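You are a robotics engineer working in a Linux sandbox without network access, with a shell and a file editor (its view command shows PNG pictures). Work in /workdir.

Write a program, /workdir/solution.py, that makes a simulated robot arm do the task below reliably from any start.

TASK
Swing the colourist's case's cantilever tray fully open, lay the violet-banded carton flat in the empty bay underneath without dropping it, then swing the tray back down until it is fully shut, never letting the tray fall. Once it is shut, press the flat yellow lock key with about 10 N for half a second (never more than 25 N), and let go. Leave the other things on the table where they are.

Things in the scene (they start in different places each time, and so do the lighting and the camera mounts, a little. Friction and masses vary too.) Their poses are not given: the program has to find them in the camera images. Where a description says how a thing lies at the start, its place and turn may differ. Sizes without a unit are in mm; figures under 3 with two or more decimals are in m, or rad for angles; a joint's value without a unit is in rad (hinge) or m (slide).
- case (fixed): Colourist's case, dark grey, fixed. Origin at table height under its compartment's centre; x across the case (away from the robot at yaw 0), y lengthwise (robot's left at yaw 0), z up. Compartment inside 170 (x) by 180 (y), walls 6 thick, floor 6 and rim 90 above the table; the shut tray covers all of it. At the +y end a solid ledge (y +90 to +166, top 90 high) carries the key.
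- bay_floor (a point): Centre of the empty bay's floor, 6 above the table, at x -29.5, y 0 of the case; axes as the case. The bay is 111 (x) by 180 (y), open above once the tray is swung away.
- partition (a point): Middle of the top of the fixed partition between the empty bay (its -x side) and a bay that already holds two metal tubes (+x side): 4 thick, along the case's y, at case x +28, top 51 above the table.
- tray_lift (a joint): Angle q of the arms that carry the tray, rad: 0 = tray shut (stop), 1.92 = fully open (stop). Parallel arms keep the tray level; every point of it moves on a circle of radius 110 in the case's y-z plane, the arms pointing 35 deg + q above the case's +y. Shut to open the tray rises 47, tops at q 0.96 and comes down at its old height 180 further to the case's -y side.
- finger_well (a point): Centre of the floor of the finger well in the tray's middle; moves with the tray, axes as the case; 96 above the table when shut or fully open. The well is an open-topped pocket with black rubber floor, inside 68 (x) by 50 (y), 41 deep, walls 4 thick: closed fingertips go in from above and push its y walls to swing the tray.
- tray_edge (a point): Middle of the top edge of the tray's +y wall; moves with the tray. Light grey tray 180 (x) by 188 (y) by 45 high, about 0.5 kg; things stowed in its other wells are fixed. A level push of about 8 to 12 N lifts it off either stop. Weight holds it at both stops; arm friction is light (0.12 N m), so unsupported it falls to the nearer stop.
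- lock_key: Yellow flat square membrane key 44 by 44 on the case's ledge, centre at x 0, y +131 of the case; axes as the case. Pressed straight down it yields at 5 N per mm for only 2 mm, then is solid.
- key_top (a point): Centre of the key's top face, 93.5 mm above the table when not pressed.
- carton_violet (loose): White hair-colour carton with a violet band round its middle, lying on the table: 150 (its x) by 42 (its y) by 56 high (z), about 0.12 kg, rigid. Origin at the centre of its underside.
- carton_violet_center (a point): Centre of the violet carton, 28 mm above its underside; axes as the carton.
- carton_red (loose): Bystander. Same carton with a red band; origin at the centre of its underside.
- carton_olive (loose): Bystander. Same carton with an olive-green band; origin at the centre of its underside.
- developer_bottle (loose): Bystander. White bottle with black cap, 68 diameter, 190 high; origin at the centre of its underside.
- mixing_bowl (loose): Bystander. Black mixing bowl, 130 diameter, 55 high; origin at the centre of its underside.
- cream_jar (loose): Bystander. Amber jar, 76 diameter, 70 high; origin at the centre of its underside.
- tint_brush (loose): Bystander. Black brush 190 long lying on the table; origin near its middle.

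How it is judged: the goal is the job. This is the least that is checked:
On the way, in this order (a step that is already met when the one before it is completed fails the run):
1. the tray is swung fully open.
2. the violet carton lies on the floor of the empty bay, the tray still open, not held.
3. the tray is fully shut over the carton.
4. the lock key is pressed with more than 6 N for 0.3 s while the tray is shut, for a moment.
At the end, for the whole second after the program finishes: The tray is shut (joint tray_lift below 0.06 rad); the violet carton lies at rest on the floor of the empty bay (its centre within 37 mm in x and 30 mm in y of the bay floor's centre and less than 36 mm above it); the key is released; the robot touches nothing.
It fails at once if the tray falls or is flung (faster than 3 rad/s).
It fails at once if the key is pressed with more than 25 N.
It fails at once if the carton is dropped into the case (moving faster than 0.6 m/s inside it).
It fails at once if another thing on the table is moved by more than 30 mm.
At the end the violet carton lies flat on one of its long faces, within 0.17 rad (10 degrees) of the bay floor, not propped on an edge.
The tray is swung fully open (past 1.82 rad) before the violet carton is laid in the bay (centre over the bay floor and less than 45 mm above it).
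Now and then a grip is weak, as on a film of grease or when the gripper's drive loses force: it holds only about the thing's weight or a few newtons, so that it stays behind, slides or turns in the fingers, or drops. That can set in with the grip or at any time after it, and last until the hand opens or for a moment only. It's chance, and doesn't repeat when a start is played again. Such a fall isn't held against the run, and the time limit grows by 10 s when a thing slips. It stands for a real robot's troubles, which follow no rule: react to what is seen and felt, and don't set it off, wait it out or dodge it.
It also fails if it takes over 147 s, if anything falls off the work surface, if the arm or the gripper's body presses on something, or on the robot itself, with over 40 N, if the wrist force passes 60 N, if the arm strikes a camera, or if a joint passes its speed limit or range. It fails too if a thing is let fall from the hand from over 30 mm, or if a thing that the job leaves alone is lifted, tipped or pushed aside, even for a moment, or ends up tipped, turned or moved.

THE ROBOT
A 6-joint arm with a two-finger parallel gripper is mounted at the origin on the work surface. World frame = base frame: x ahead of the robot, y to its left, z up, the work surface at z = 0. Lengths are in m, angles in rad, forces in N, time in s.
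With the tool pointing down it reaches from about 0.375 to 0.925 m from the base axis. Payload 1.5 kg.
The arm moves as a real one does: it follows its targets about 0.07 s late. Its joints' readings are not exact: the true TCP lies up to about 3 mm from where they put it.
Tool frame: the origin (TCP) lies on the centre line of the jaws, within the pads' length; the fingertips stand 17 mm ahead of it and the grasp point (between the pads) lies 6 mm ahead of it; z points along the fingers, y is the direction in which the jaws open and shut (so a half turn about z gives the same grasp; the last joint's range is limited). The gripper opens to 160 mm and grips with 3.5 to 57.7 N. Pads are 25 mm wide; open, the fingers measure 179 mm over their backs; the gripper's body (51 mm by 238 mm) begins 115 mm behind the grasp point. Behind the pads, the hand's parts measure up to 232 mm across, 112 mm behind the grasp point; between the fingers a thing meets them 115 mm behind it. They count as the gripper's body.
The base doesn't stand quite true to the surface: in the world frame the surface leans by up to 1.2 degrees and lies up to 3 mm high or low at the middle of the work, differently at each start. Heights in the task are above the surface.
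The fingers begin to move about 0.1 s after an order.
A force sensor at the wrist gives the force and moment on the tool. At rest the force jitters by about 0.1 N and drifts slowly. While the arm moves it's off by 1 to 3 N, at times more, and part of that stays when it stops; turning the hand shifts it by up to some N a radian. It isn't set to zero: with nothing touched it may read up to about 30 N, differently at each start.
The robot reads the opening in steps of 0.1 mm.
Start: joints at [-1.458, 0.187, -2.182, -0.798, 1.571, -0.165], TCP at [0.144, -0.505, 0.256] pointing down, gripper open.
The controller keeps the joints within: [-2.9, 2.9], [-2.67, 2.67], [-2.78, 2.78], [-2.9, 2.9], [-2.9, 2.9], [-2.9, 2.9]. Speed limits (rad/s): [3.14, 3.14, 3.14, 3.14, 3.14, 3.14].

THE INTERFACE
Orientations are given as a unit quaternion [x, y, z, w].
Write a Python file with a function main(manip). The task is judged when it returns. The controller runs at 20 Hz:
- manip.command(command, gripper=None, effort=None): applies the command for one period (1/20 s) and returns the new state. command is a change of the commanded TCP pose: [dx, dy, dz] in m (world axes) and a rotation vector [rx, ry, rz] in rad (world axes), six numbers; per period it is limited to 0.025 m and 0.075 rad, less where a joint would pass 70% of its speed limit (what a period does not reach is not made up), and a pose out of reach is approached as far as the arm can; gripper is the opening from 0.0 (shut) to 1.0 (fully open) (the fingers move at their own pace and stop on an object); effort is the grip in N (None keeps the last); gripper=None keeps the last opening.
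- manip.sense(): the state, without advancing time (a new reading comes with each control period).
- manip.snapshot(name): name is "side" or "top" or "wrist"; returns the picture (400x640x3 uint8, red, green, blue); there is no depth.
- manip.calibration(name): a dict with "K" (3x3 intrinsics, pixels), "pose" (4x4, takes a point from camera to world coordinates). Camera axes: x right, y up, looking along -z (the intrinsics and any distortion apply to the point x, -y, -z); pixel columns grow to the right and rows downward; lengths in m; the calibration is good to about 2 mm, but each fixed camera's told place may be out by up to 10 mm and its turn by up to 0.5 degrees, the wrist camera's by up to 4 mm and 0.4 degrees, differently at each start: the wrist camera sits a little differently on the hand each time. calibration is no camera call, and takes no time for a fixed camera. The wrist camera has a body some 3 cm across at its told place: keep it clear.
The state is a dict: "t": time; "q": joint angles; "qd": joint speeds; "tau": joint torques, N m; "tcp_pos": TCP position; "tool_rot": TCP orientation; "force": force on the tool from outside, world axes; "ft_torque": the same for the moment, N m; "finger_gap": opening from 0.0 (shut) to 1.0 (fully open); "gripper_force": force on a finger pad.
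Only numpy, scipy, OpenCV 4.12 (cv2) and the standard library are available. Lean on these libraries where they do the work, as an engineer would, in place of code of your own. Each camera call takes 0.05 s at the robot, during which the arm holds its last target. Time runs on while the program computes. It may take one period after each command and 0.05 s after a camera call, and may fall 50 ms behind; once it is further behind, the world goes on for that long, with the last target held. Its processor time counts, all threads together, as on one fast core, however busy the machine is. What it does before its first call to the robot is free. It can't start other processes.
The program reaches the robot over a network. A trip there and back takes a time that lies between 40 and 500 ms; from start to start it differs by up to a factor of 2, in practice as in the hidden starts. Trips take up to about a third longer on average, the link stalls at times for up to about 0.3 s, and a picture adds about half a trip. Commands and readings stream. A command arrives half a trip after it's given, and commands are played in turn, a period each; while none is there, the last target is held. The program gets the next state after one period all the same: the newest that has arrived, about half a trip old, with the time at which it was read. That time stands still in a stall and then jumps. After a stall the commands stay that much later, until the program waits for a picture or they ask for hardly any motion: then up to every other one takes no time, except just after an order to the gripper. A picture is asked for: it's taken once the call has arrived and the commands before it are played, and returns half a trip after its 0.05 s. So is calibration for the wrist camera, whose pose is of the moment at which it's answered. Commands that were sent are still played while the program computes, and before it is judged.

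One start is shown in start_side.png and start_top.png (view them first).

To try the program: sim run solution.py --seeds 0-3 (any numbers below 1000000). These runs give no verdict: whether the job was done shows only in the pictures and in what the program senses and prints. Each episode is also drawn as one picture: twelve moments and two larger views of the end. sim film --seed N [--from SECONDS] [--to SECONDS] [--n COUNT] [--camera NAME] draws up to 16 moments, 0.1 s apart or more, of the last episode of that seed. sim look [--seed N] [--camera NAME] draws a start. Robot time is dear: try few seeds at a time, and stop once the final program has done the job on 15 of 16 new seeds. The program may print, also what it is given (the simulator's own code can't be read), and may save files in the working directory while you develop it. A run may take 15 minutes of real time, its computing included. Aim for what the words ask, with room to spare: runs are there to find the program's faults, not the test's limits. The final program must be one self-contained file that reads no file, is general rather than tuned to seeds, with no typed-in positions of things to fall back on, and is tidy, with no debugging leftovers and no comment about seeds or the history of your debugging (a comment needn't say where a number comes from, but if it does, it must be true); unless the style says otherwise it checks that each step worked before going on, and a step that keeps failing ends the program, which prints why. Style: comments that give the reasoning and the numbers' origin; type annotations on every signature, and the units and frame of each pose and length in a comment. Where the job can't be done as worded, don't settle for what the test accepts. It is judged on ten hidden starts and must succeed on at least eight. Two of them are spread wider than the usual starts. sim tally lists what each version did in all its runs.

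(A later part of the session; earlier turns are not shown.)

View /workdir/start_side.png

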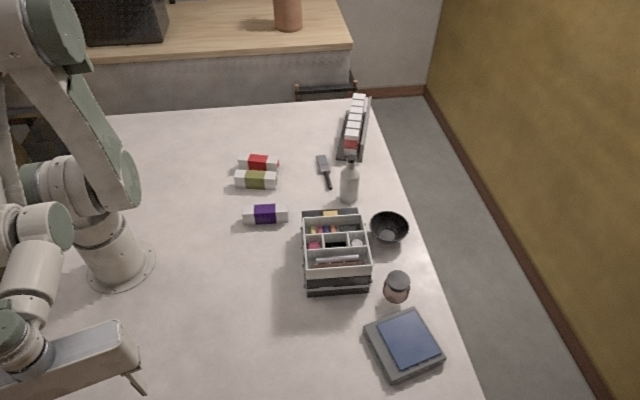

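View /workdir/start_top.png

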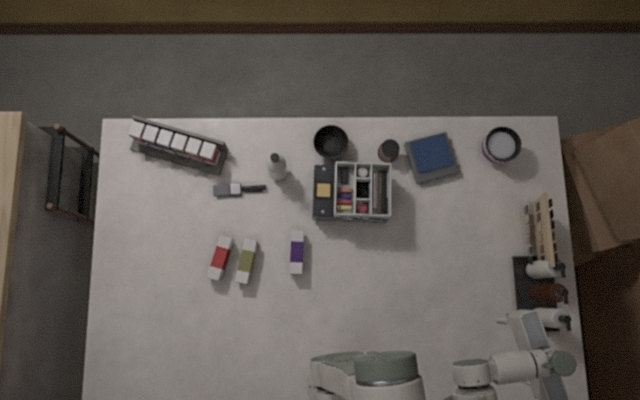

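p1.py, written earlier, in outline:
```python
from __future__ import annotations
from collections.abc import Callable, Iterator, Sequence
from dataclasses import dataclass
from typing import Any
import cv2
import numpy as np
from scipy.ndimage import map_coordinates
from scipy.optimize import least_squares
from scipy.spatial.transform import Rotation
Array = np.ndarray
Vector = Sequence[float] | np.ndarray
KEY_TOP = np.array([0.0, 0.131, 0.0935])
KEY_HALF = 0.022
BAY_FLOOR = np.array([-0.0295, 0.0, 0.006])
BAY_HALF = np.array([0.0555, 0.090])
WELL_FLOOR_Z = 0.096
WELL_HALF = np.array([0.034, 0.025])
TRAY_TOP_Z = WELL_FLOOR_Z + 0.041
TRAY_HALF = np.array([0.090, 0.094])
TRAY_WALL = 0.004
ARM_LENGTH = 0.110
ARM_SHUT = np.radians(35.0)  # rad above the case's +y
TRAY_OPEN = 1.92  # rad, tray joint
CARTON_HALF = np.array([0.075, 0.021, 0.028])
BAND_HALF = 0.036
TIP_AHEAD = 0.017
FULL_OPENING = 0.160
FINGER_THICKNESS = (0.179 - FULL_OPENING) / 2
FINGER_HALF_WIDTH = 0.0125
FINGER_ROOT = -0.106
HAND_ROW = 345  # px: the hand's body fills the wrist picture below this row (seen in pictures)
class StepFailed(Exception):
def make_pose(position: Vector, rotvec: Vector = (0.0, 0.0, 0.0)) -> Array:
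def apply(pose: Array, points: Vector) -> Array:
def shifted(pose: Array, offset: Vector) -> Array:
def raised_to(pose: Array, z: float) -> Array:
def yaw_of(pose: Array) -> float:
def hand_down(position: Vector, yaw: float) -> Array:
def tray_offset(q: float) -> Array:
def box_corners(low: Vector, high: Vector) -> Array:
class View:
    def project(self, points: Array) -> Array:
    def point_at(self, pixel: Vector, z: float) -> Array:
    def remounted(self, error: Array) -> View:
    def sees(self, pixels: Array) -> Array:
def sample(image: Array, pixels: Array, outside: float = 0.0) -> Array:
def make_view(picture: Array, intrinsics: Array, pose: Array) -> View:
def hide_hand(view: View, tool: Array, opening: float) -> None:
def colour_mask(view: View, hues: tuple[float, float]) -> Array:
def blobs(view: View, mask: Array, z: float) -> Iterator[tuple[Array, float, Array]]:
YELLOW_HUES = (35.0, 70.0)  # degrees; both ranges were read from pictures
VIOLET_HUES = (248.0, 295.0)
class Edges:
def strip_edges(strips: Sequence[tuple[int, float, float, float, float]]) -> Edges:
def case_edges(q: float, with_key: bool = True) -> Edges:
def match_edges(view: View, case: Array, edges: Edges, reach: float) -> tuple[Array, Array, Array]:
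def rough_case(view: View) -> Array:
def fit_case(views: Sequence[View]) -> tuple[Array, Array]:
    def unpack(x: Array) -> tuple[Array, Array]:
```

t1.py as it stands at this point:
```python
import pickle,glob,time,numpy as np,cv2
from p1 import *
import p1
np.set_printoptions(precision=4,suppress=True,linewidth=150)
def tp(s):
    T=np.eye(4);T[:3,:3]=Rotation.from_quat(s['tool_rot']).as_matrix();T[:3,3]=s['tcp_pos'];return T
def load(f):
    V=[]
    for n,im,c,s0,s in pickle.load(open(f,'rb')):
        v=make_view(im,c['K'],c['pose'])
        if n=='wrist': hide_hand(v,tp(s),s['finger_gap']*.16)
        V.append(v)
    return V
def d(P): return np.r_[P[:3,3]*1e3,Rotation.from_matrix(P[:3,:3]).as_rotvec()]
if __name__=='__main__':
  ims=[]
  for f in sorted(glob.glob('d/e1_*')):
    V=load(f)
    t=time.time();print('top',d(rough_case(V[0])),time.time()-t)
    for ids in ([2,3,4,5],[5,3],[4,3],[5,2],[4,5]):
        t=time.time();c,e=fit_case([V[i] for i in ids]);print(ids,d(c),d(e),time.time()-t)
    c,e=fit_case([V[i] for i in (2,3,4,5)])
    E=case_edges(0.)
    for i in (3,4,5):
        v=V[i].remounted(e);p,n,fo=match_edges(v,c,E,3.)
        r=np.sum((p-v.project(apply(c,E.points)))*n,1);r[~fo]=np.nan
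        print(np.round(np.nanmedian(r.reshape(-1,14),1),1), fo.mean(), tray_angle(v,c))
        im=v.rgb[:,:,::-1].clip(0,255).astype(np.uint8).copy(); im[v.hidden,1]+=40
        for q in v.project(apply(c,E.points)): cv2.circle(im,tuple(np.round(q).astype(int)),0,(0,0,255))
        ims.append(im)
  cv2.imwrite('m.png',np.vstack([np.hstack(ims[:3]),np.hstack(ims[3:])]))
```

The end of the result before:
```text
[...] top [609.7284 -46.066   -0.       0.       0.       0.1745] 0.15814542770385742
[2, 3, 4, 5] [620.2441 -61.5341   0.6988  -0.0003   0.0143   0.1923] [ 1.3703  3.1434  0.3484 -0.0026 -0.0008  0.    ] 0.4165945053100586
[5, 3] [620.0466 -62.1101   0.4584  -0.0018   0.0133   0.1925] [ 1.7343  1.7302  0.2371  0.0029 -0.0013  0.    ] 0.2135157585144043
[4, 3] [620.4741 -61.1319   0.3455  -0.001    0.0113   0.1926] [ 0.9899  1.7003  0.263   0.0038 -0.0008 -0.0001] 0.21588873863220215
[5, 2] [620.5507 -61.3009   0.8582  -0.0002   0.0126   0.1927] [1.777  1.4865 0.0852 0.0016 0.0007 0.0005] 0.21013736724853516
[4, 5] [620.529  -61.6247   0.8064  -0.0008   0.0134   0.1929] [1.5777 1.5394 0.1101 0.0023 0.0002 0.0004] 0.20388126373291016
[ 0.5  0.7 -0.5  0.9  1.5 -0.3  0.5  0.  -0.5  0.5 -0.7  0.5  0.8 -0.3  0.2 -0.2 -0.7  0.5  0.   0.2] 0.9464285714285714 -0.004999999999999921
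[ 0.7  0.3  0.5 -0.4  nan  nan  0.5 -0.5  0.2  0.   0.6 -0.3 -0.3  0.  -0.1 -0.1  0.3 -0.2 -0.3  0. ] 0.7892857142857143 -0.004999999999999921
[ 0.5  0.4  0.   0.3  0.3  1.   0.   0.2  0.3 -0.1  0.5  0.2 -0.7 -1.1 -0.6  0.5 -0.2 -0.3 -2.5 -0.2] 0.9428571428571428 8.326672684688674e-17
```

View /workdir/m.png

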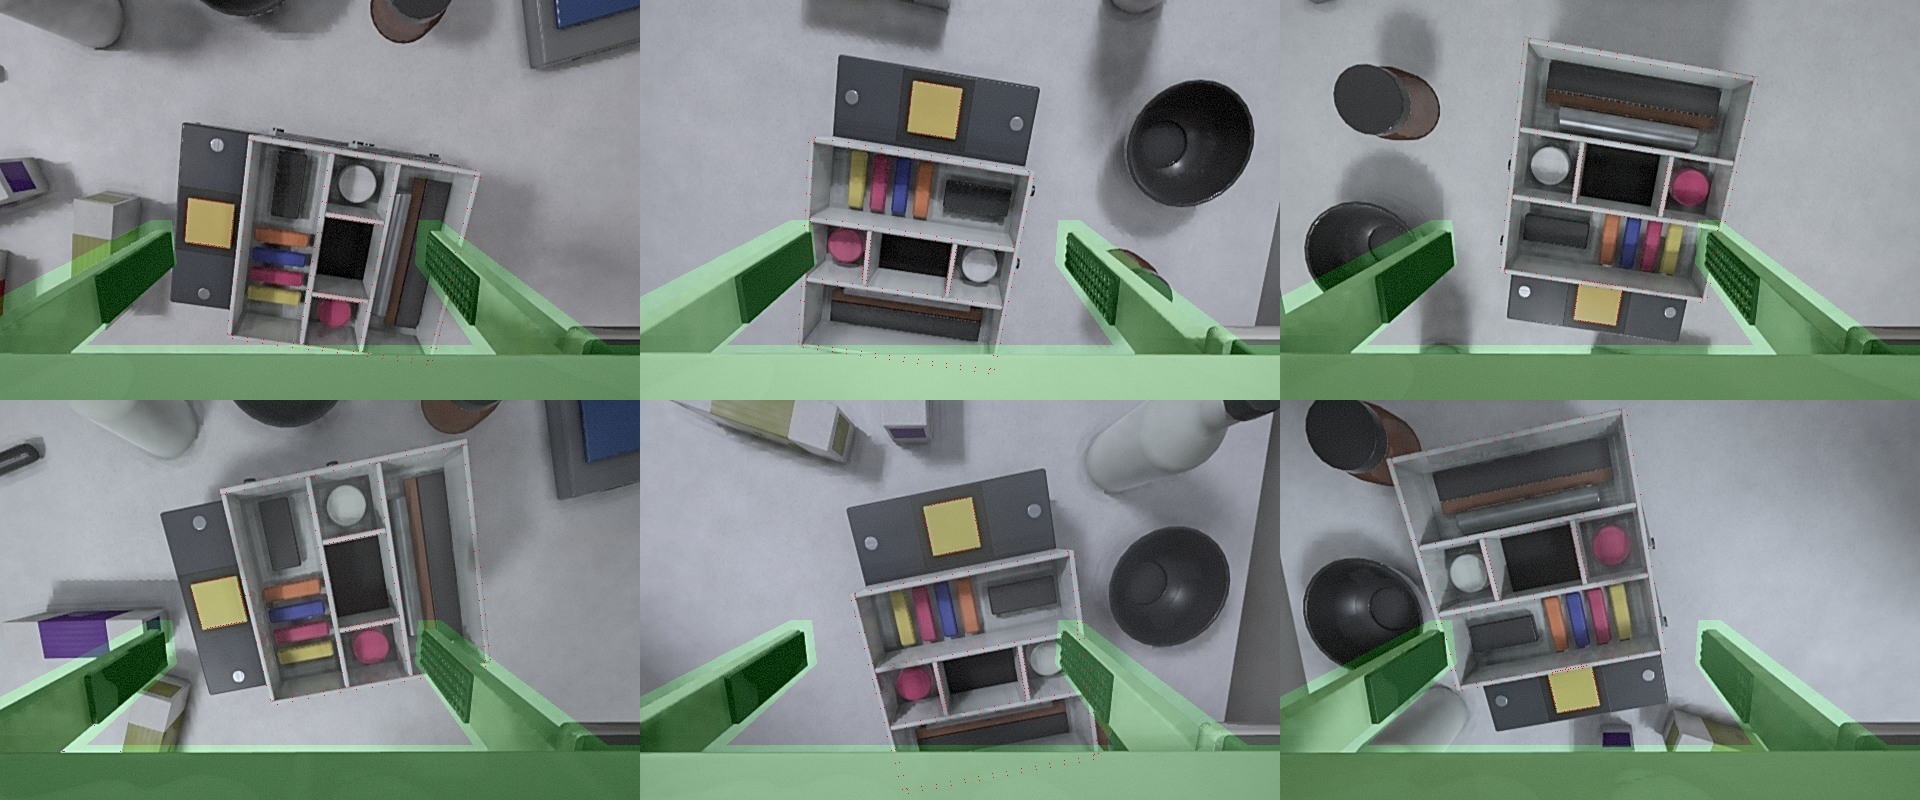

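```bash
cd /workdir; cat > p2.py <<'E'


# -------------------------------------------------------------------------- finding the carton

@dataclass
class Carton:
    """The violet carton. Its pose has x along its length and z out of its uppermost long face."""
    pose: Array
    half: Array  # m, half sizes along those axes

    def corners(self) -> Array:
        """Its corners (m, world frame)."""
        return apply(self.pose, box_corners(-self.half, self.half))

    def tilt(self, frame: Array) -> float:
        """Angle (rad) between its top face and the x-y plane of a pose."""
        return float(np.arccos(np.clip(self.pose[:3, 2] @ frame[:3, 2], -1.0, 1.0)))

    def upright(self) -> Carton:
        """The same box, its axes renamed if another long face has come to lie uppermost."""
        turns = [self.pose @ make_pose((0, 0, 0), (k * np.pi / 2, 0, 0)) for k in range(4)]
        k = int(np.argmax([pose[2, 2] for pose in turns]))
        return Carton(turns[k], self.half[[0, 2, 1]] if k % 2 else self.half)


CARTON_WAYS = (CARTON_HALF, CARTON_HALF[[0, 2, 1]])  # lying on a narrow face, or on a wide one


def find_band(view: View, ignore: Array | None = None) -> tuple[Array, Array] | None:
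    """Rough centre (m, world frame) and mask of the violet band, or None if it is not in view.

    The band is the largest violet blob; the labels on the carton's ends are under half its size.
    Blobs over the shut tray of a case at the pose `ignore` are passed over.
    """
    mask = colour_mask(view, VIOLET_HUES)
    mask[view.hidden] = 0
    face_area = 4 * BAND_HALF * CARTON_HALF[1]
    candidates = [
        blob for blob in blobs(view, mask, 2 * CARTON_HALF[2]) if blob[1] > 0.3 * face_area
        and (ignore is None or np.any(np.abs(apply(np.linalg.inv(ignore), blob[0])[:2]) > TRAY_HALF))]
    if not candidates:
        return None
    centre, _, mask = max(candidates, key=lambda blob: blob[1])
    return centre, mask


def band_border(view: View) -> Array:
    """Some 80 pixels on the band's border, leaving out where the hand cuts it off."""
    band = find_band(view)
    if band is None:
        raise StepFailed("the violet carton is not to be seen")
    contour = max(cv2.findContours(band[1].astype(np.uint8), cv2.RETR_EXTERNAL,
                                   cv2.CHAIN_APPROX_NONE)[0], key=len)[:, 0].astype(float)
    # The contour runs through the blob's outermost pixels; the border is half a pixel beyond.
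    outward = (np.roll(contour, -2, axis=0) - np.roll(contour, 2, axis=0))[:, ::-1] * (-1.0, 1.0)
    outward /= np.linalg.norm(outward, axis=1, keepdims=True).clip(1e-9)
    border = (contour + 0.5 * outward)[view.sees(contour + 2.0 * outward)]
    if len(border) < 20:
        raise StepFailed("too little of the violet carton is to be seen")
    return border[::max(1, len(border) // 80)]


def band_outline(view: View, carton: Carton) -> Array:
    """The polygon (px) that the band should fill: its one or two faces turned to the camera."""
    camera = apply(np.linalg.inv(carton.pose), view.pose[:3, 3])[1:]
    section = np.array([(1, -1), (1, 1), (-1, 1), (-1, -1)]) * carton.half[1:]
    facing = np.r_[camera, -camera] > np.tile(carton.half[1:], 2)  # +y, +z, -y, -z
    first = int(np.argmax(facing & ~np.roll(facing, 1)))
    chain = section[(first + np.arange(max(facing.sum(), 1) + 1)) % 4]
    polygon = [(BAND_HALF, *p) for p in chain] + [(-BAND_HALF, *p) for p in chain[::-1]]
    return view.project(apply(carton.pose, polygon))


def distances_to(polygon: Array, pixels: Array) -> Array:
    """Distance (px) from each pixel to the nearest side of a polygon."""
    sides = np.roll(polygon, -1, axis=0) - polygon
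    offsets = pixels[:, None] - polygon
    along = (np.sum(offsets * sides, axis=2) / np.sum(sides ** 2, axis=1)).clip(0.0, 1.0)
    return np.linalg.norm(offsets - along[..., None] * sides, axis=2).min(axis=1)


def fit_carton(views: Sequence[View], guesses: Sequence[Carton], spread: Vector) -> Carton:
    """The carton that best explains the band's border in the views, starting from the guesses.

    The spread says how far off a guess may be: three shifts (m) and three turns (rad) on the
    carton's own axes.
    """
    borders = [band_border(view) for view in views]

    def moved(x: Array, guess: Carton) -> Carton:
        values = x * spread
        return Carton(guess.pose @ make_pose(values[:3], values[3:]), guess.half)

    def misfits(carton: Carton) -> Array:
        return np.concatenate([distances_to(band_outline(view, carton), border)
                               for view, border in zip(views, borders)])

    def residuals(x: Array, guess: Carton) -> Array:
        return np.concatenate([np.arcsinh(misfits(moved(x, guess))), x])

    # A few iterations sort the guesses; only the best three are followed to the end.
    trials = [(least_squares(residuals, np.zeros(6), args=(g,), max_nfev=6), g) for g in guesses]
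    trials.sort(key=lambda trial: trial[0].cost)
    trials = [(least_squares(residuals, fit.x, args=(g,), max_nfev=30, ftol=1e-4), g)
              for fit, g in trials[:3]]
    fit, guess = min(trials, key=lambda trial: trial[0].cost)
    carton = moved(fit.x, guess)
    share = np.mean(misfits(carton) < 2.0)
    if share < 0.6:
        raise StepFailed(f"only {share:.0%} of the violet band's border fits a carton")
    return carton


def fit_loose_carton(views: Sequence[View], case: Array) -> Carton:
    """The carton lying anywhere: flat on the table as at the start, or as a fall has left it."""
    band = find_band(views[-1])
    if band is None:
        raise StepFailed("the violet carton is not to be seen")
    centre = band[0]
    if len(views) > 1:
        # Where the rays to the band cross tells whether it lies on the table or on something.
        pixels = [band_border(view).mean(axis=0) for view in views]
        centre = least_squares(lambda point: np.concatenate(
            [view.project(point) - pixel for view, pixel in zip(views, pixels)]
            + [(point - band[0]) / 0.02]), band[0]).x
    top = apply(np.linalg.inv(case), centre)
    guesses = [Carton(case @ make_pose(top - (0.0, 0.0, half[2]), (0.0, 0.0, yaw)), half)
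               for half in CARTON_WAYS for yaw in np.radians(np.arange(0.0, 180.0, 30.0))]
    return fit_carton(views, guesses, (0.03, 0.03, 0.015, 0.05, 0.1, 0.5)).upright()


def lies_in_bay(carton: Carton, case: Array) -> bool:
    """Whether the carton lies flat on the bay floor. Propped on anything it would be far off."""
    offset = apply(np.linalg.inv(case), carton.pose[:3, 3]) - BAY_FLOOR
    return bool(abs(offset[0]) < 0.037 and abs(offset[1]) < 0.030
                and abs(offset[2] - carton.half[2]) < 0.010 and carton.tilt(case) < 0.12)


# ------------------------------------------------------------------------------------- the arm

PERIOD = 0.05
TRAVEL_SPEED = 0.35  # m/s at the peak; the controller allows 0.5
TURN_SPEED = 1.25  # rad/s at the peak; the controller allows 1.5
POINTING_DOWN = hand_down((0.0, 0.0, 0.0), 0.0)[:3, :3]


def ease(u: float) -> float:
    """Minimum-jerk blend from 0 to 1. Its steepest slope is 1.875."""
    u = min(max(u, 0.0), 1.0)
    return u ** 3 * (10.0 - 15.0 * u + 6.0 * u ** 2)


class Arm:
    """Smooth moves, pictures and touch, over a link whose readings come late.

    A command shows in the readings up to about 0.8 s after it is given. So moves are planned
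    ahead from what was seen, and only creep() is meant to run into anything.
    """

    def __init__(self, manip: Any) -> None:
        self.manip = manip
        self.state = manip.sense()
        camera = manip.calibration("wrist")
        self.state = manip.sense()
        self.intrinsics = np.array(camera["K"])  # px
        self.mount = np.linalg.inv(self.tool()) @ np.array(camera["pose"])  # camera to tool
        self.target = self.tool()  # the pose last commanded
        self.force_zero = np.array(self.state["force"])  # N, world axes

    def tool(self) -> Array:
        """The tool pose of the newest reading."""
        return make_pose(self.state["tcp_pos"], Rotation.from_quat(self.state["tool_rot"]).as_rotvec())

    def opening(self) -> float:
        """The gap between the pads (m) of the newest reading."""
        return self.state["finger_gap"] * FULL_OPENING

    def force(self) -> Array:
        """Force on the tool (N, world axes) since the last tare()."""
        return np.array(self.state["force"]) - self.force_zero

    def step(self, pose: Array, opening: float | None = None, effort: float | None = None) -> None:
        """Command a tool pose for one period, and optionally an opening (m) and a grip (N)."""
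        turn = Rotation.from_matrix(pose[:3, :3] @ self.target[:3, :3].T).as_rotvec()
        self.state = self.manip.command(
            np.r_[pose[:3, 3] - self.target[:3, 3], turn],
            gripper=None if opening is None else opening / FULL_OPENING, effort=effort)
        self.target = pose

    def hold(self, seconds: float) -> None:
        """Keep the target for a while."""
        for _ in range(round(seconds / PERIOD)):
            self.step(self.target)

    def settle(self) -> None:
        """Wait until every command has been played and the reading shows the arm at rest."""
        self.hold(0.2)
        self.manip.calibration("wrist")  # is answered only after the commands before it
        self.state = self.manip.sense()

    def tare(self) -> None:
        """Zero the force. The arm must be at rest, touching nothing, and not turn afterwards."""
        readings = []
        for _ in range(4):
            self.step(self.target)
            readings.append(self.state["force"])
        self.force_zero = np.mean(readings, axis=0)

    def set_opening(self, opening: float, effort: float | None = None) -> None:
        """Order an opening (m); the fingers go there while the arm does what comes next."""
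        self.step(self.target, opening, effort)

    def move(self, goal: Array, speed: float = TRAVEL_SPEED,
             stop: Callable[[], bool] | None = None) -> bool:
        """Move in a straight line to a tool pose. False if stop() cut the move short."""
        # Turns are blended as measured from heading 0, so the last joint never winds past its end.
        start, end = (
            np.r_[pose[:3, 3], Rotation.from_matrix(pose[:3, :3] @ POINTING_DOWN.T).as_rotvec()]
            for pose in (self.target, goal))
        distance, angle = np.linalg.norm((end - start).reshape(2, 3), axis=1)
        # The third term keeps the acceleration under 1 m/s^2 (the blend's peak is 5.8 d / T^2).
        seconds = max(1.875 * distance / speed, 1.875 * angle / TURN_SPEED, np.sqrt(5.8 * distance))
        count = int(seconds / PERIOD) + 1
        for i in range(1, count + 1):
            blend = start + (end - start) * ease(i / count)
            self.step(make_pose(blend[:3], blend[3:]) @ hand_down((0.0, 0.0, 0.0), 0.0))
            if stop is not None and stop():
                return False
        return True

    def creep(self, depth: float, force: float) -> bool:
        """Go straight down until an upward force (N) is felt. False if not within the depth (m).

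        The target never leads the last reading by more than a set distance, which bounds the
        force however late the readings are.
        """
        lead, pace = 0.0015, 0.005  # m, m/s
        end = self.target[2, 3] - depth
        sag = self.tool()[2, 3] - self.target[2, 3]
        deadline = self.state["t"] + 3.0 + depth / 0.001
        while self.state["t"] < deadline:
            if self.force()[2] > force:
                return True
            reached = self.tool()[2, 3] - sag
            if reached < end + 0.0005:
                break
            z = max(self.target[2, 3] - pace * PERIOD, reached - lead, end)
            self.step(raised_to(self.target, min(z, self.target[2, 3])))
        return False

    def look(self, free: bool = True) -> View:
        """A wrist picture at rest. If the arm is free of contact, its target is checked too."""
        self.hold(0.25)
        picture = self.manip.snapshot("wrist")
        self.state = self.manip.sense()
        if free:
            # The controller drops what it cannot do in a period, so the sum of commands may stray.
            self.target = self.tool()
        view = make_view(picture, self.intrinsics, self.tool() @ self.mount)
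        hide_hand(view, self.tool(), self.opening())
        return view


# ------------------------------------------------------------------------------------- the job

LOOK_Z = 0.22  # m, TCP height for looking and travelling: the fingertips clear the 190 mm bottle
CLEAR_Z = 0.17  # m, TCP height at which the fingertips clear the tray at rest by 16 mm
BUMP = 15.0  # N; well above the sensor's error in motion, well below the limits


class Job:
    """The steps of the task, with what has been found out so far."""

    def __init__(self, manip: Any) -> None:
        self.arm = Arm(manip)
        camera = manip.calibration("top")
        top = make_view(manip.snapshot("top"), np.array(camera["K"]), np.array(camera["pose"]))
        self.case = rough_case(top)  # pose; made exact by measure_case()
        band = find_band(top, ignore=self.case)
        if band is None:
            raise StepFailed("the top camera does not see the violet carton")
        self.carton_place = band[0]  # m, world frame: where to look for the carton first

    def report(self, text: str) -> None:
        """Print a line of progress."""
        print(f"{self.arm.state['t']:6.1f} s  {text}")

    def over_case(self, position: Vector, yaw: float = 0.0) -> Array:
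        """Tool pose pointing down at a position (m) and heading (rad) in the case frame."""
        return self.case @ hand_down(position, yaw)

    def bumped(self) -> bool:
        """Whether the hand has run into something since the last tare."""
        return bool(np.linalg.norm(self.arm.force()) > BUMP)

    def measure_case(self) -> None:
        """Find the case exactly and correct the wrist camera's mount."""
        views = []
        # From these two places the whole tray and the key show between the open fingers.
        for position, yaw in (((0.0, 0.03, LOOK_Z), -np.pi / 2), ((-0.025, 0.02, LOOK_Z), 0.0)):
            self.arm.move(self.over_case(position, yaw))
            views.append(self.arm.look())
        self.case, error = fit_case(views)
        self.arm.mount = self.arm.mount @ error
        self.report(f"case at {self.case[:3, 3].round(4)}, heading {yaw_of(self.case):.3f}")

    # ---- tray

    def swing_tray(self, start: float, end: float) -> None:
        """Swing the tray from one joint angle to another (rad), and see that it got there."""
        for _ in range(3):
            self.lead_tray(start, end)
            start = tray_angle(self.arm.look(), self.case)
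            self.report(f"tray at {start:.2f} rad")
            if abs(start - end) < 0.05:
                return
        raise StepFailed(f"the tray stays at {start:.2f} rad instead of going to {end:.2f}")

    def lead_tray(self, start: float, end: float) -> None:
        """Put the fingertips in the well, follow its arc from start to end (rad) and come out.

        Shut fingers leave 31 mm of play in the well, through which the tray would fall once over
        the top. So they spread as the swing begins, until 1.5 mm is left on each side, and close
        again as it ends, which lets the tray down gently on to its stop.
        """
        arm = self.arm
        seconds, ramp = 6.0, 1.3
        spread = 2 * (WELL_HALF[1] - FINGER_THICKNESS - 0.0015)
        # The fingertips start 8 mm over the well's floor and gain 8 mm on it as they take up the
        # load, so that their friction helps to lift the tray instead of jamming it.
        well = np.array([0.0, 0.0, WELL_FLOOR_Z + TIP_AHEAD + 0.008])
        gain = np.array([0.0, 0.0, 0.008])
        entry = well + tray_offset(start)
        arm.set_opening(0.0, effort=30.0)
        arm.move(self.over_case(entry + (0.0, 0.0, 0.050)))
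        arm.settle()
        arm.tare()
        if not arm.move(self.over_case(entry), speed=0.06, stop=self.bumped):
            arm.move(self.over_case(entry + (0.0, 0.0, 0.050)))
            raise StepFailed("the fingertips hit something on their way into the finger well")
        for t in np.arange(PERIOD, seconds + PERIOD / 2, PERIOD):
            q = start + (end - start) * ease(t / seconds)
            engaged = ease(min(t, seconds - t) / ramp)
            arm.step(self.over_case(well + tray_offset(q) + engaged * gain), engaged * spread)
            if np.linalg.norm(arm.force()) > 35.0:
                # The fingers stay in the well: without them the tray would fall.
                raise StepFailed(f"the tray jams at about {q:.2f} rad")
        arm.hold(0.2)
        arm.move(raised_to(arm.target, LOOK_Z))

    # ---- carton

    def stow_carton(self) -> None:
        """Get the carton to lie on the bay floor, starting afresh whenever it slips away."""
        problem = ""
        for _ in range(5):
            try:
                carton = self.locate_carton()
                if lies_in_bay(carton, self.case):
                    return
                self.pick_up(carton)
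                self.lay_in_bay()
                return
            except StepFailed as failure:
                problem = str(failure)
                self.report(f"{problem}; looking for the carton again")
        raise StepFailed(f"the carton could not be stowed: {problem}")

    def grasp_for(self, carton: Carton) -> tuple[Array, float]:
        """Tool pose and opening (m) for taking the carton across its middle."""
        length = carton.pose[:3, 0].copy()
        # Of the two ways round, take the one nearer the arm's own heading: the last joint has room.
        length *= np.sign(length[:2] @ carton.pose[:2, 3]) or 1.0
        if carton.tilt(self.case) < 0.15:
            length -= self.case[:3, 2] * (length @ self.case[:3, 2])
        length /= np.linalg.norm(length)
        jaws = np.cross(length, self.case[:3, 2])
        jaws /= np.linalg.norm(jaws)
        grasp = np.eye(4)
        grasp[:3, :3] = np.column_stack([length, jaws, np.cross(length, jaws)])
        # The fingertips stop 13 mm short of its underside: a deep grip, clear of the table.
        grasp[:3, 3] = carton.pose[:3, 3] + grasp[:3, 2] * (carton.half[2] - 0.013 - TIP_AHEAD)
        # Only 7 mm to spare on each side, because other cartons may lie close by.
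        return grasp, float(np.ptp(carton.corners() @ jaws)) + 0.014

    def hover_over(self, grasp: Array) -> Array:
        """The tool pose drawn back from a grasp until the fingertips clear everything nearby."""
        back = max(0.08, (CLEAR_Z - grasp[2, 3]) / -grasp[2, 2])
        return grasp @ make_pose((0.0, 0.0, -back))

    def locate_carton(self) -> Carton:
        """Find the carton from two wrist views, and leave the hand over it."""
        arm = self.arm
        arm.set_opening(FULL_OPENING)
        arm.move(hand_down((*self.carton_place[:2], LOOK_Z), yaw_of(arm.target)))
        first = arm.look()
        carton = fit_loose_carton([first], self.case)
        arm.move(self.hover_over(self.grasp_for(carton)[0]))
        carton = fit_loose_carton([first, arm.look()], self.case)
        self.carton_place = carton.pose[:3, 3]
        self.report(f"carton at {self.carton_place.round(4)}, heading {yaw_of(carton.pose):.3f}, "
                    f"tilt {carton.tilt(self.case):.3f}, half {carton.half}")
        return carton

    def pick_up(self, carton: Carton) -> None:
        """Grip the carton and lift it."""
        arm = self.arm
        grasp, opening = self.grasp_for(carton)
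        hover = self.hover_over(grasp)
        arm.set_opening(opening)
        arm.move(hover)
        arm.settle()
        arm.tare()
        if not arm.move(grasp, speed=0.12, stop=self.bumped):
            arm.move(hover)
            raise StepFailed("the fingers hit something on their way down to the carton")
        arm.set_opening(0.0, effort=15.0)
        arm.hold(0.4)
        arm.settle()
        arm.move(hover, speed=0.2)

    def lost_carton(self) -> bool:
        """Whether the fingers have closed further than the carton would let them."""
        return self.arm.opening() < 2 * CARTON_HALF[1] - 0.008

    def held_carton(self, free: bool = True) -> Carton:
        """See where the carton is in the hand: it may have slid or turned between the pads."""
        view = self.arm.look(free)
        if self.lost_carton():
            raise StepFailed("the carton has slipped out of the hand")
        half = min(CARTON_WAYS, key=lambda way: abs(2 * way[1] - self.arm.opening()))
        gripped = self.arm.tool() @ hand_down((0.0, 0.0, 0.013 + TIP_AHEAD - half[2]), 0.0)
        guesses = [Carton(gripped @ make_pose((0.0, 0.0, -slide), (0.0, turn, 0.0)), half)
                   for slide in (0.0, 0.025) for turn in (0.0, -0.5, 0.5)]
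        carton = fit_carton([view], guesses, (0.02, 0.001, 0.02, 0.01, 0.3, 0.02))
        rel = np.linalg.inv(gripped) @ carton.pose
        self.report(f"held {rel[:3, 3].round(4)} {Rotation.from_matrix(rel[:3, :3]).as_rotvec().round(3)} {self.arm.opening():.4f}")
        return carton

    def lay_in_bay(self) -> None:
        """Carry the carton to the bay, set it down by touch, let go and check the result."""
        arm = self.arm
        carton = self.held_carton()
        yaw = np.copysign(np.pi / 2, yaw_of(np.linalg.inv(self.case) @ arm.target))
        arm.move(self.over_case((*BAY_FLOOR[:2], CLEAR_Z), yaw), stop=self.lost_carton)
        carton = self.held_carton()
        laid = self.case @ make_pose(BAY_FLOOR + (0.0, 0.002, carton.half[2]), (0.0, 0.0, yaw))
        goal = laid @ np.linalg.inv(carton.pose) @ arm.tool()
        arm.tare()
        arm.move(raised_to(goal, arm.target[2, 3]))
        arm.move(shifted(goal, (0.0, 0.0, 0.005)), speed=0.12, stop=self.bumped)
        arm.settle()
        self.report(f"touch {arm.creep(0.010, 3.0)} {arm.tool()[2, 3] - goal[2, 3]:.4f}")
        carton = self.held_carton(free=False)
        self.report(f"{lies_in_bay(carton, self.case)} {arm.force()}")
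        arm.set_opening(2 * carton.half[1] + 0.014)
        arm.hold(0.4)
        arm.move(raised_to(arm.target, CLEAR_Z), speed=0.2)
        carton = fit_carton([arm.look()], [carton], (0.02, 0.02, 0.01, 0.05, 0.1, 0.2))
        self.report(f"laid {apply(np.linalg.inv(self.case), carton.pose[:3, 3]) - BAY_FLOOR} {carton.tilt(self.case)}")
        if not lies_in_bay(carton, self.case):
            raise StepFailed("the carton does not lie flat in the bay")

    def press_key(self) -> None:
        arm = self.arm
        arm.move(self.over_case(KEY_TOP + (0.0, 0.0, CLEAR_Z - KEY_TOP[2])))
        arm.move(self.over_case(KEY_TOP + (0.0, 0.0, TIP_AHEAD + 0.006)), speed=0.15)
        arm.settle()
        arm.tare()
        z0 = arm.target[2, 3] - 0.006
        arm.creep(0.012, 1.5)
        for i in range(12):
            arm.settle()
            self.report(f"key {(arm.target[2, 3] - z0) * 1e3:.2f} {(arm.tool()[2, 3] - z0) * 1e3:.2f} {arm.force()}")
            if arm.force()[2] > 12:
                break
            arm.step(shifted(arm.target, (0, 0, -0.0004)))
        arm.move(raised_to(arm.target, CLEAR_Z))


def main(manip: Any) -> None:
    """Do the job, or print why it could not be done."""
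    try:
        job = Job(manip)
        job.measure_case()
        job.swing_tray(0.0, TRAY_OPEN)
        job.stow_carton()
        job.swing_tray(TRAY_OPEN, 0.0)
        job.press_key()
        job.report("done")
    except StepFailed as failure:
        print(f"Stopped: {failure}")
E
cat p1.py p2.py > solution.py; sed -i 's/from p1 import \*/from solution import */; s/^import p1/import solution/' t1.py
cat > t2.py <<'E'
from t1 import *
for f in sorted(glob.glob('d/e1_*')):
    V=load(f); c,e=fit_case([V[i] for i in (5,3)])
    A,B=V[8].remounted(e),V[9].remounted(e)
    for bh in (.034,.035,.036,.037,.038):
        solution.BAND_HALF=bh
        for vs in ([A],[B],[A,B]):
            t=time.time();k=fit_loose_carton(vs,c)
            r=np.concatenate([distances_to(band_outline(v,k),band_border(v)) for v in vs])
            print(bh,len(vs),d(np.linalg.inv(c)@k.pose),k.half[1],r.mean().round(2),round(time.time()-t,2))
cal=pickle.load(open(f,'rb'))[0][2]
for i in list(range(1,9))+list(range(10,40)):
    v=make_view(cv2.imread(f'pics/look_{i}.png')[:,:,::-1],cal['K'],cal['pose'])
    c=rough_case(v);b=find_band(v,c)
    print(i,d(c)[[0,1,5]],b[0][:2],[round(x[1]*1e6) for x in blobs(v,colour_mask(v,VIOLET_HUES),.056)],[round(x[1]*1e6) for x in blobs(v,colour_mask(v,YELLOW_HUES),.0935) if abs(apply(c,KEY_TOP)-x[0]).max()<.002])
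E
python3 t2.py
```

```text
0.034 1 [-28.2293 430.7409  46.5623   0.1224   0.0509   2.0337] 0.021 0.46 0.12
0.034 1 [-29.3728 434.9749  48.6601   0.1882   0.0814   2.0105] 0.021 0.67 0.14
0.034 2 [-29.772  431.1937  39.1631   0.087    0.0703   2.0265] 0.021 0.94 0.22
0.035 1 [-30.2427 430.8304  36.5264   0.1066   0.0286   2.0319] 0.021 0.45 0.11
0.035 1 [-30.5925 432.8549  40.2349   0.1499   0.0668   2.0176] 0.021 0.67 0.14
0.035 2 [-30.4865 430.5066  34.7309   0.0702   0.0617   2.0327] 0.021 0.72 0.22
0.036 1 [-32.1484 430.8412  26.7671   0.0868   0.0094   2.0313] 0.021 0.44 0.12
0.036 1 [-31.6624 429.3627  30.2741   0.062    0.0823   2.0357] 0.021 0.68 0.13
0.036 2 [-31.2493 429.8136  30.0989   0.0553   0.0508   2.035 ] 0.021 0.61 0.21
0.037 1 [-34.0972 430.9297  17.0808   0.0697  -0.012    2.0306] 0.021 0.44 0.12
0.037 1 [-32.9159 427.7841  22.8619   0.0423   0.0611   2.039 ] 0.021 0.71 0.12
0.037 2 [-32.5489 430.8882  26.9063   0.1246  -0.0079   2.0201] 0.021 0.74 0.25
0.038 1 [-36.0684 431.0493   7.3831   0.055   -0.0347   2.0295] 0.021 0.45 0.12
0.038 1 [-34.2247 426.2217  15.341    0.0239   0.0375   2.0406] 0.021 0.74 0.12
0.038 2 [-33.5245 431.966   24.9341   0.1934  -0.0609   2.0017] 0.021 0.88 0.27
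0.034 1 [ -8.3594 307.2013  39.0769   0.0653   0.043    1.4017] 0.021 0.3 0.13
0.034 1 [ -8.2724 306.5376  37.5296  -0.0261   0.1185   1.4037] 0.021 0.34 0.13
0.034 2 [ -9.1575 305.9634  35.1192  -0.0057   0.1256   1.4039] 0.021 0.49 0.23
0.035 1 [ -9.4315 307.2419  30.8903   0.048    0.0494   1.4029] 0.021 0.24 0.12
0.035 1 [ -9.1263 306.3172  31.4617  -0.0123   0.0803   1.4026] 0.021 0.28 0.12
0.035 2 [ -9.4741 306.4009  31.5913   0.0158   0.0921   1.4005] 0.021 0.34 0.19
0.036 1 [-10.6975 307.7599  20.554    0.0306   0.0337   1.4025] 0.021 0.23 0.11
0.036 1 [-10.2188 305.3448  24.3574  -0.0211   0.0566   1.4055] 0.021 0.25 0.12
0.036 2 [ -9.906  306.4023  26.4768   0.0088   0.0504   1.4047] 0.021 0.4 0.2
0.037 1 [-11.8646 308.1904  10.942    0.0127   0.0224   1.4008] 0.021 0.24 0.12
0.037 1 [-11.6285 303.4419  16.2085  -0.0547   0.0564   1.4101] 0.021 0.26 0.12
0.037 2 [ -9.9276 308.0321  24.0576   0.0674  -0.0283   1.3967] 0.021 0.54 0.2
0.038 1 [-13.1142 308.4855   1.042   -0.0107   0.0144   1.4007] 0.021 0.27 0.12
0.038 1 [-13.1237 301.3593   7.8485  -0.0949   0.0616   1.4149] 0.021 0.29 0.14
0.038 2 [ -9.8381 309.4409  22.756    0.1189  -0.0934   1.3879] 0.021 0.67 0.22
1 [610.4102 -45.0569   0.1745] [0.54  0.253] [109, 2858] [2163]
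2 [521.5017 -67.6314  -0.1222] [0.5382 0.3622] [2977] [2993]
3 [476.9143 -86.4606  -0.1571] [0.4381 0.4099] [140, 2541] [2342]
4 [ 521.9765 -128.8      -0.2793] [0.5455 0.2914] [2552] [2622]
5 [517.1951   7.4486  -0.0524] [0.4194 0.4064] [2593] [2741]
6 [629.0399   8.6594  -0.1222] [0.5183 0.304 ] [258, 2232] [1626]
7 [ 483.2369 -143.4049   -0.192 ] [0.4257 0.2575] [2941] [2486]
8 [632.5862 -10.9155  -0.2269] [0.4375 0.2756] [111, 2873] [1516]
Traceback (most recent call last):
  File "/workdir/t2.py", line 14, in <module>
    c=rough_case(v);b=find_band(v,c)
  File "/workdir/solution.py", line 276, in rough_case
    raise StepFailed("the case is not to be seen")
solution.StepFailed: the case is not to be seen
```

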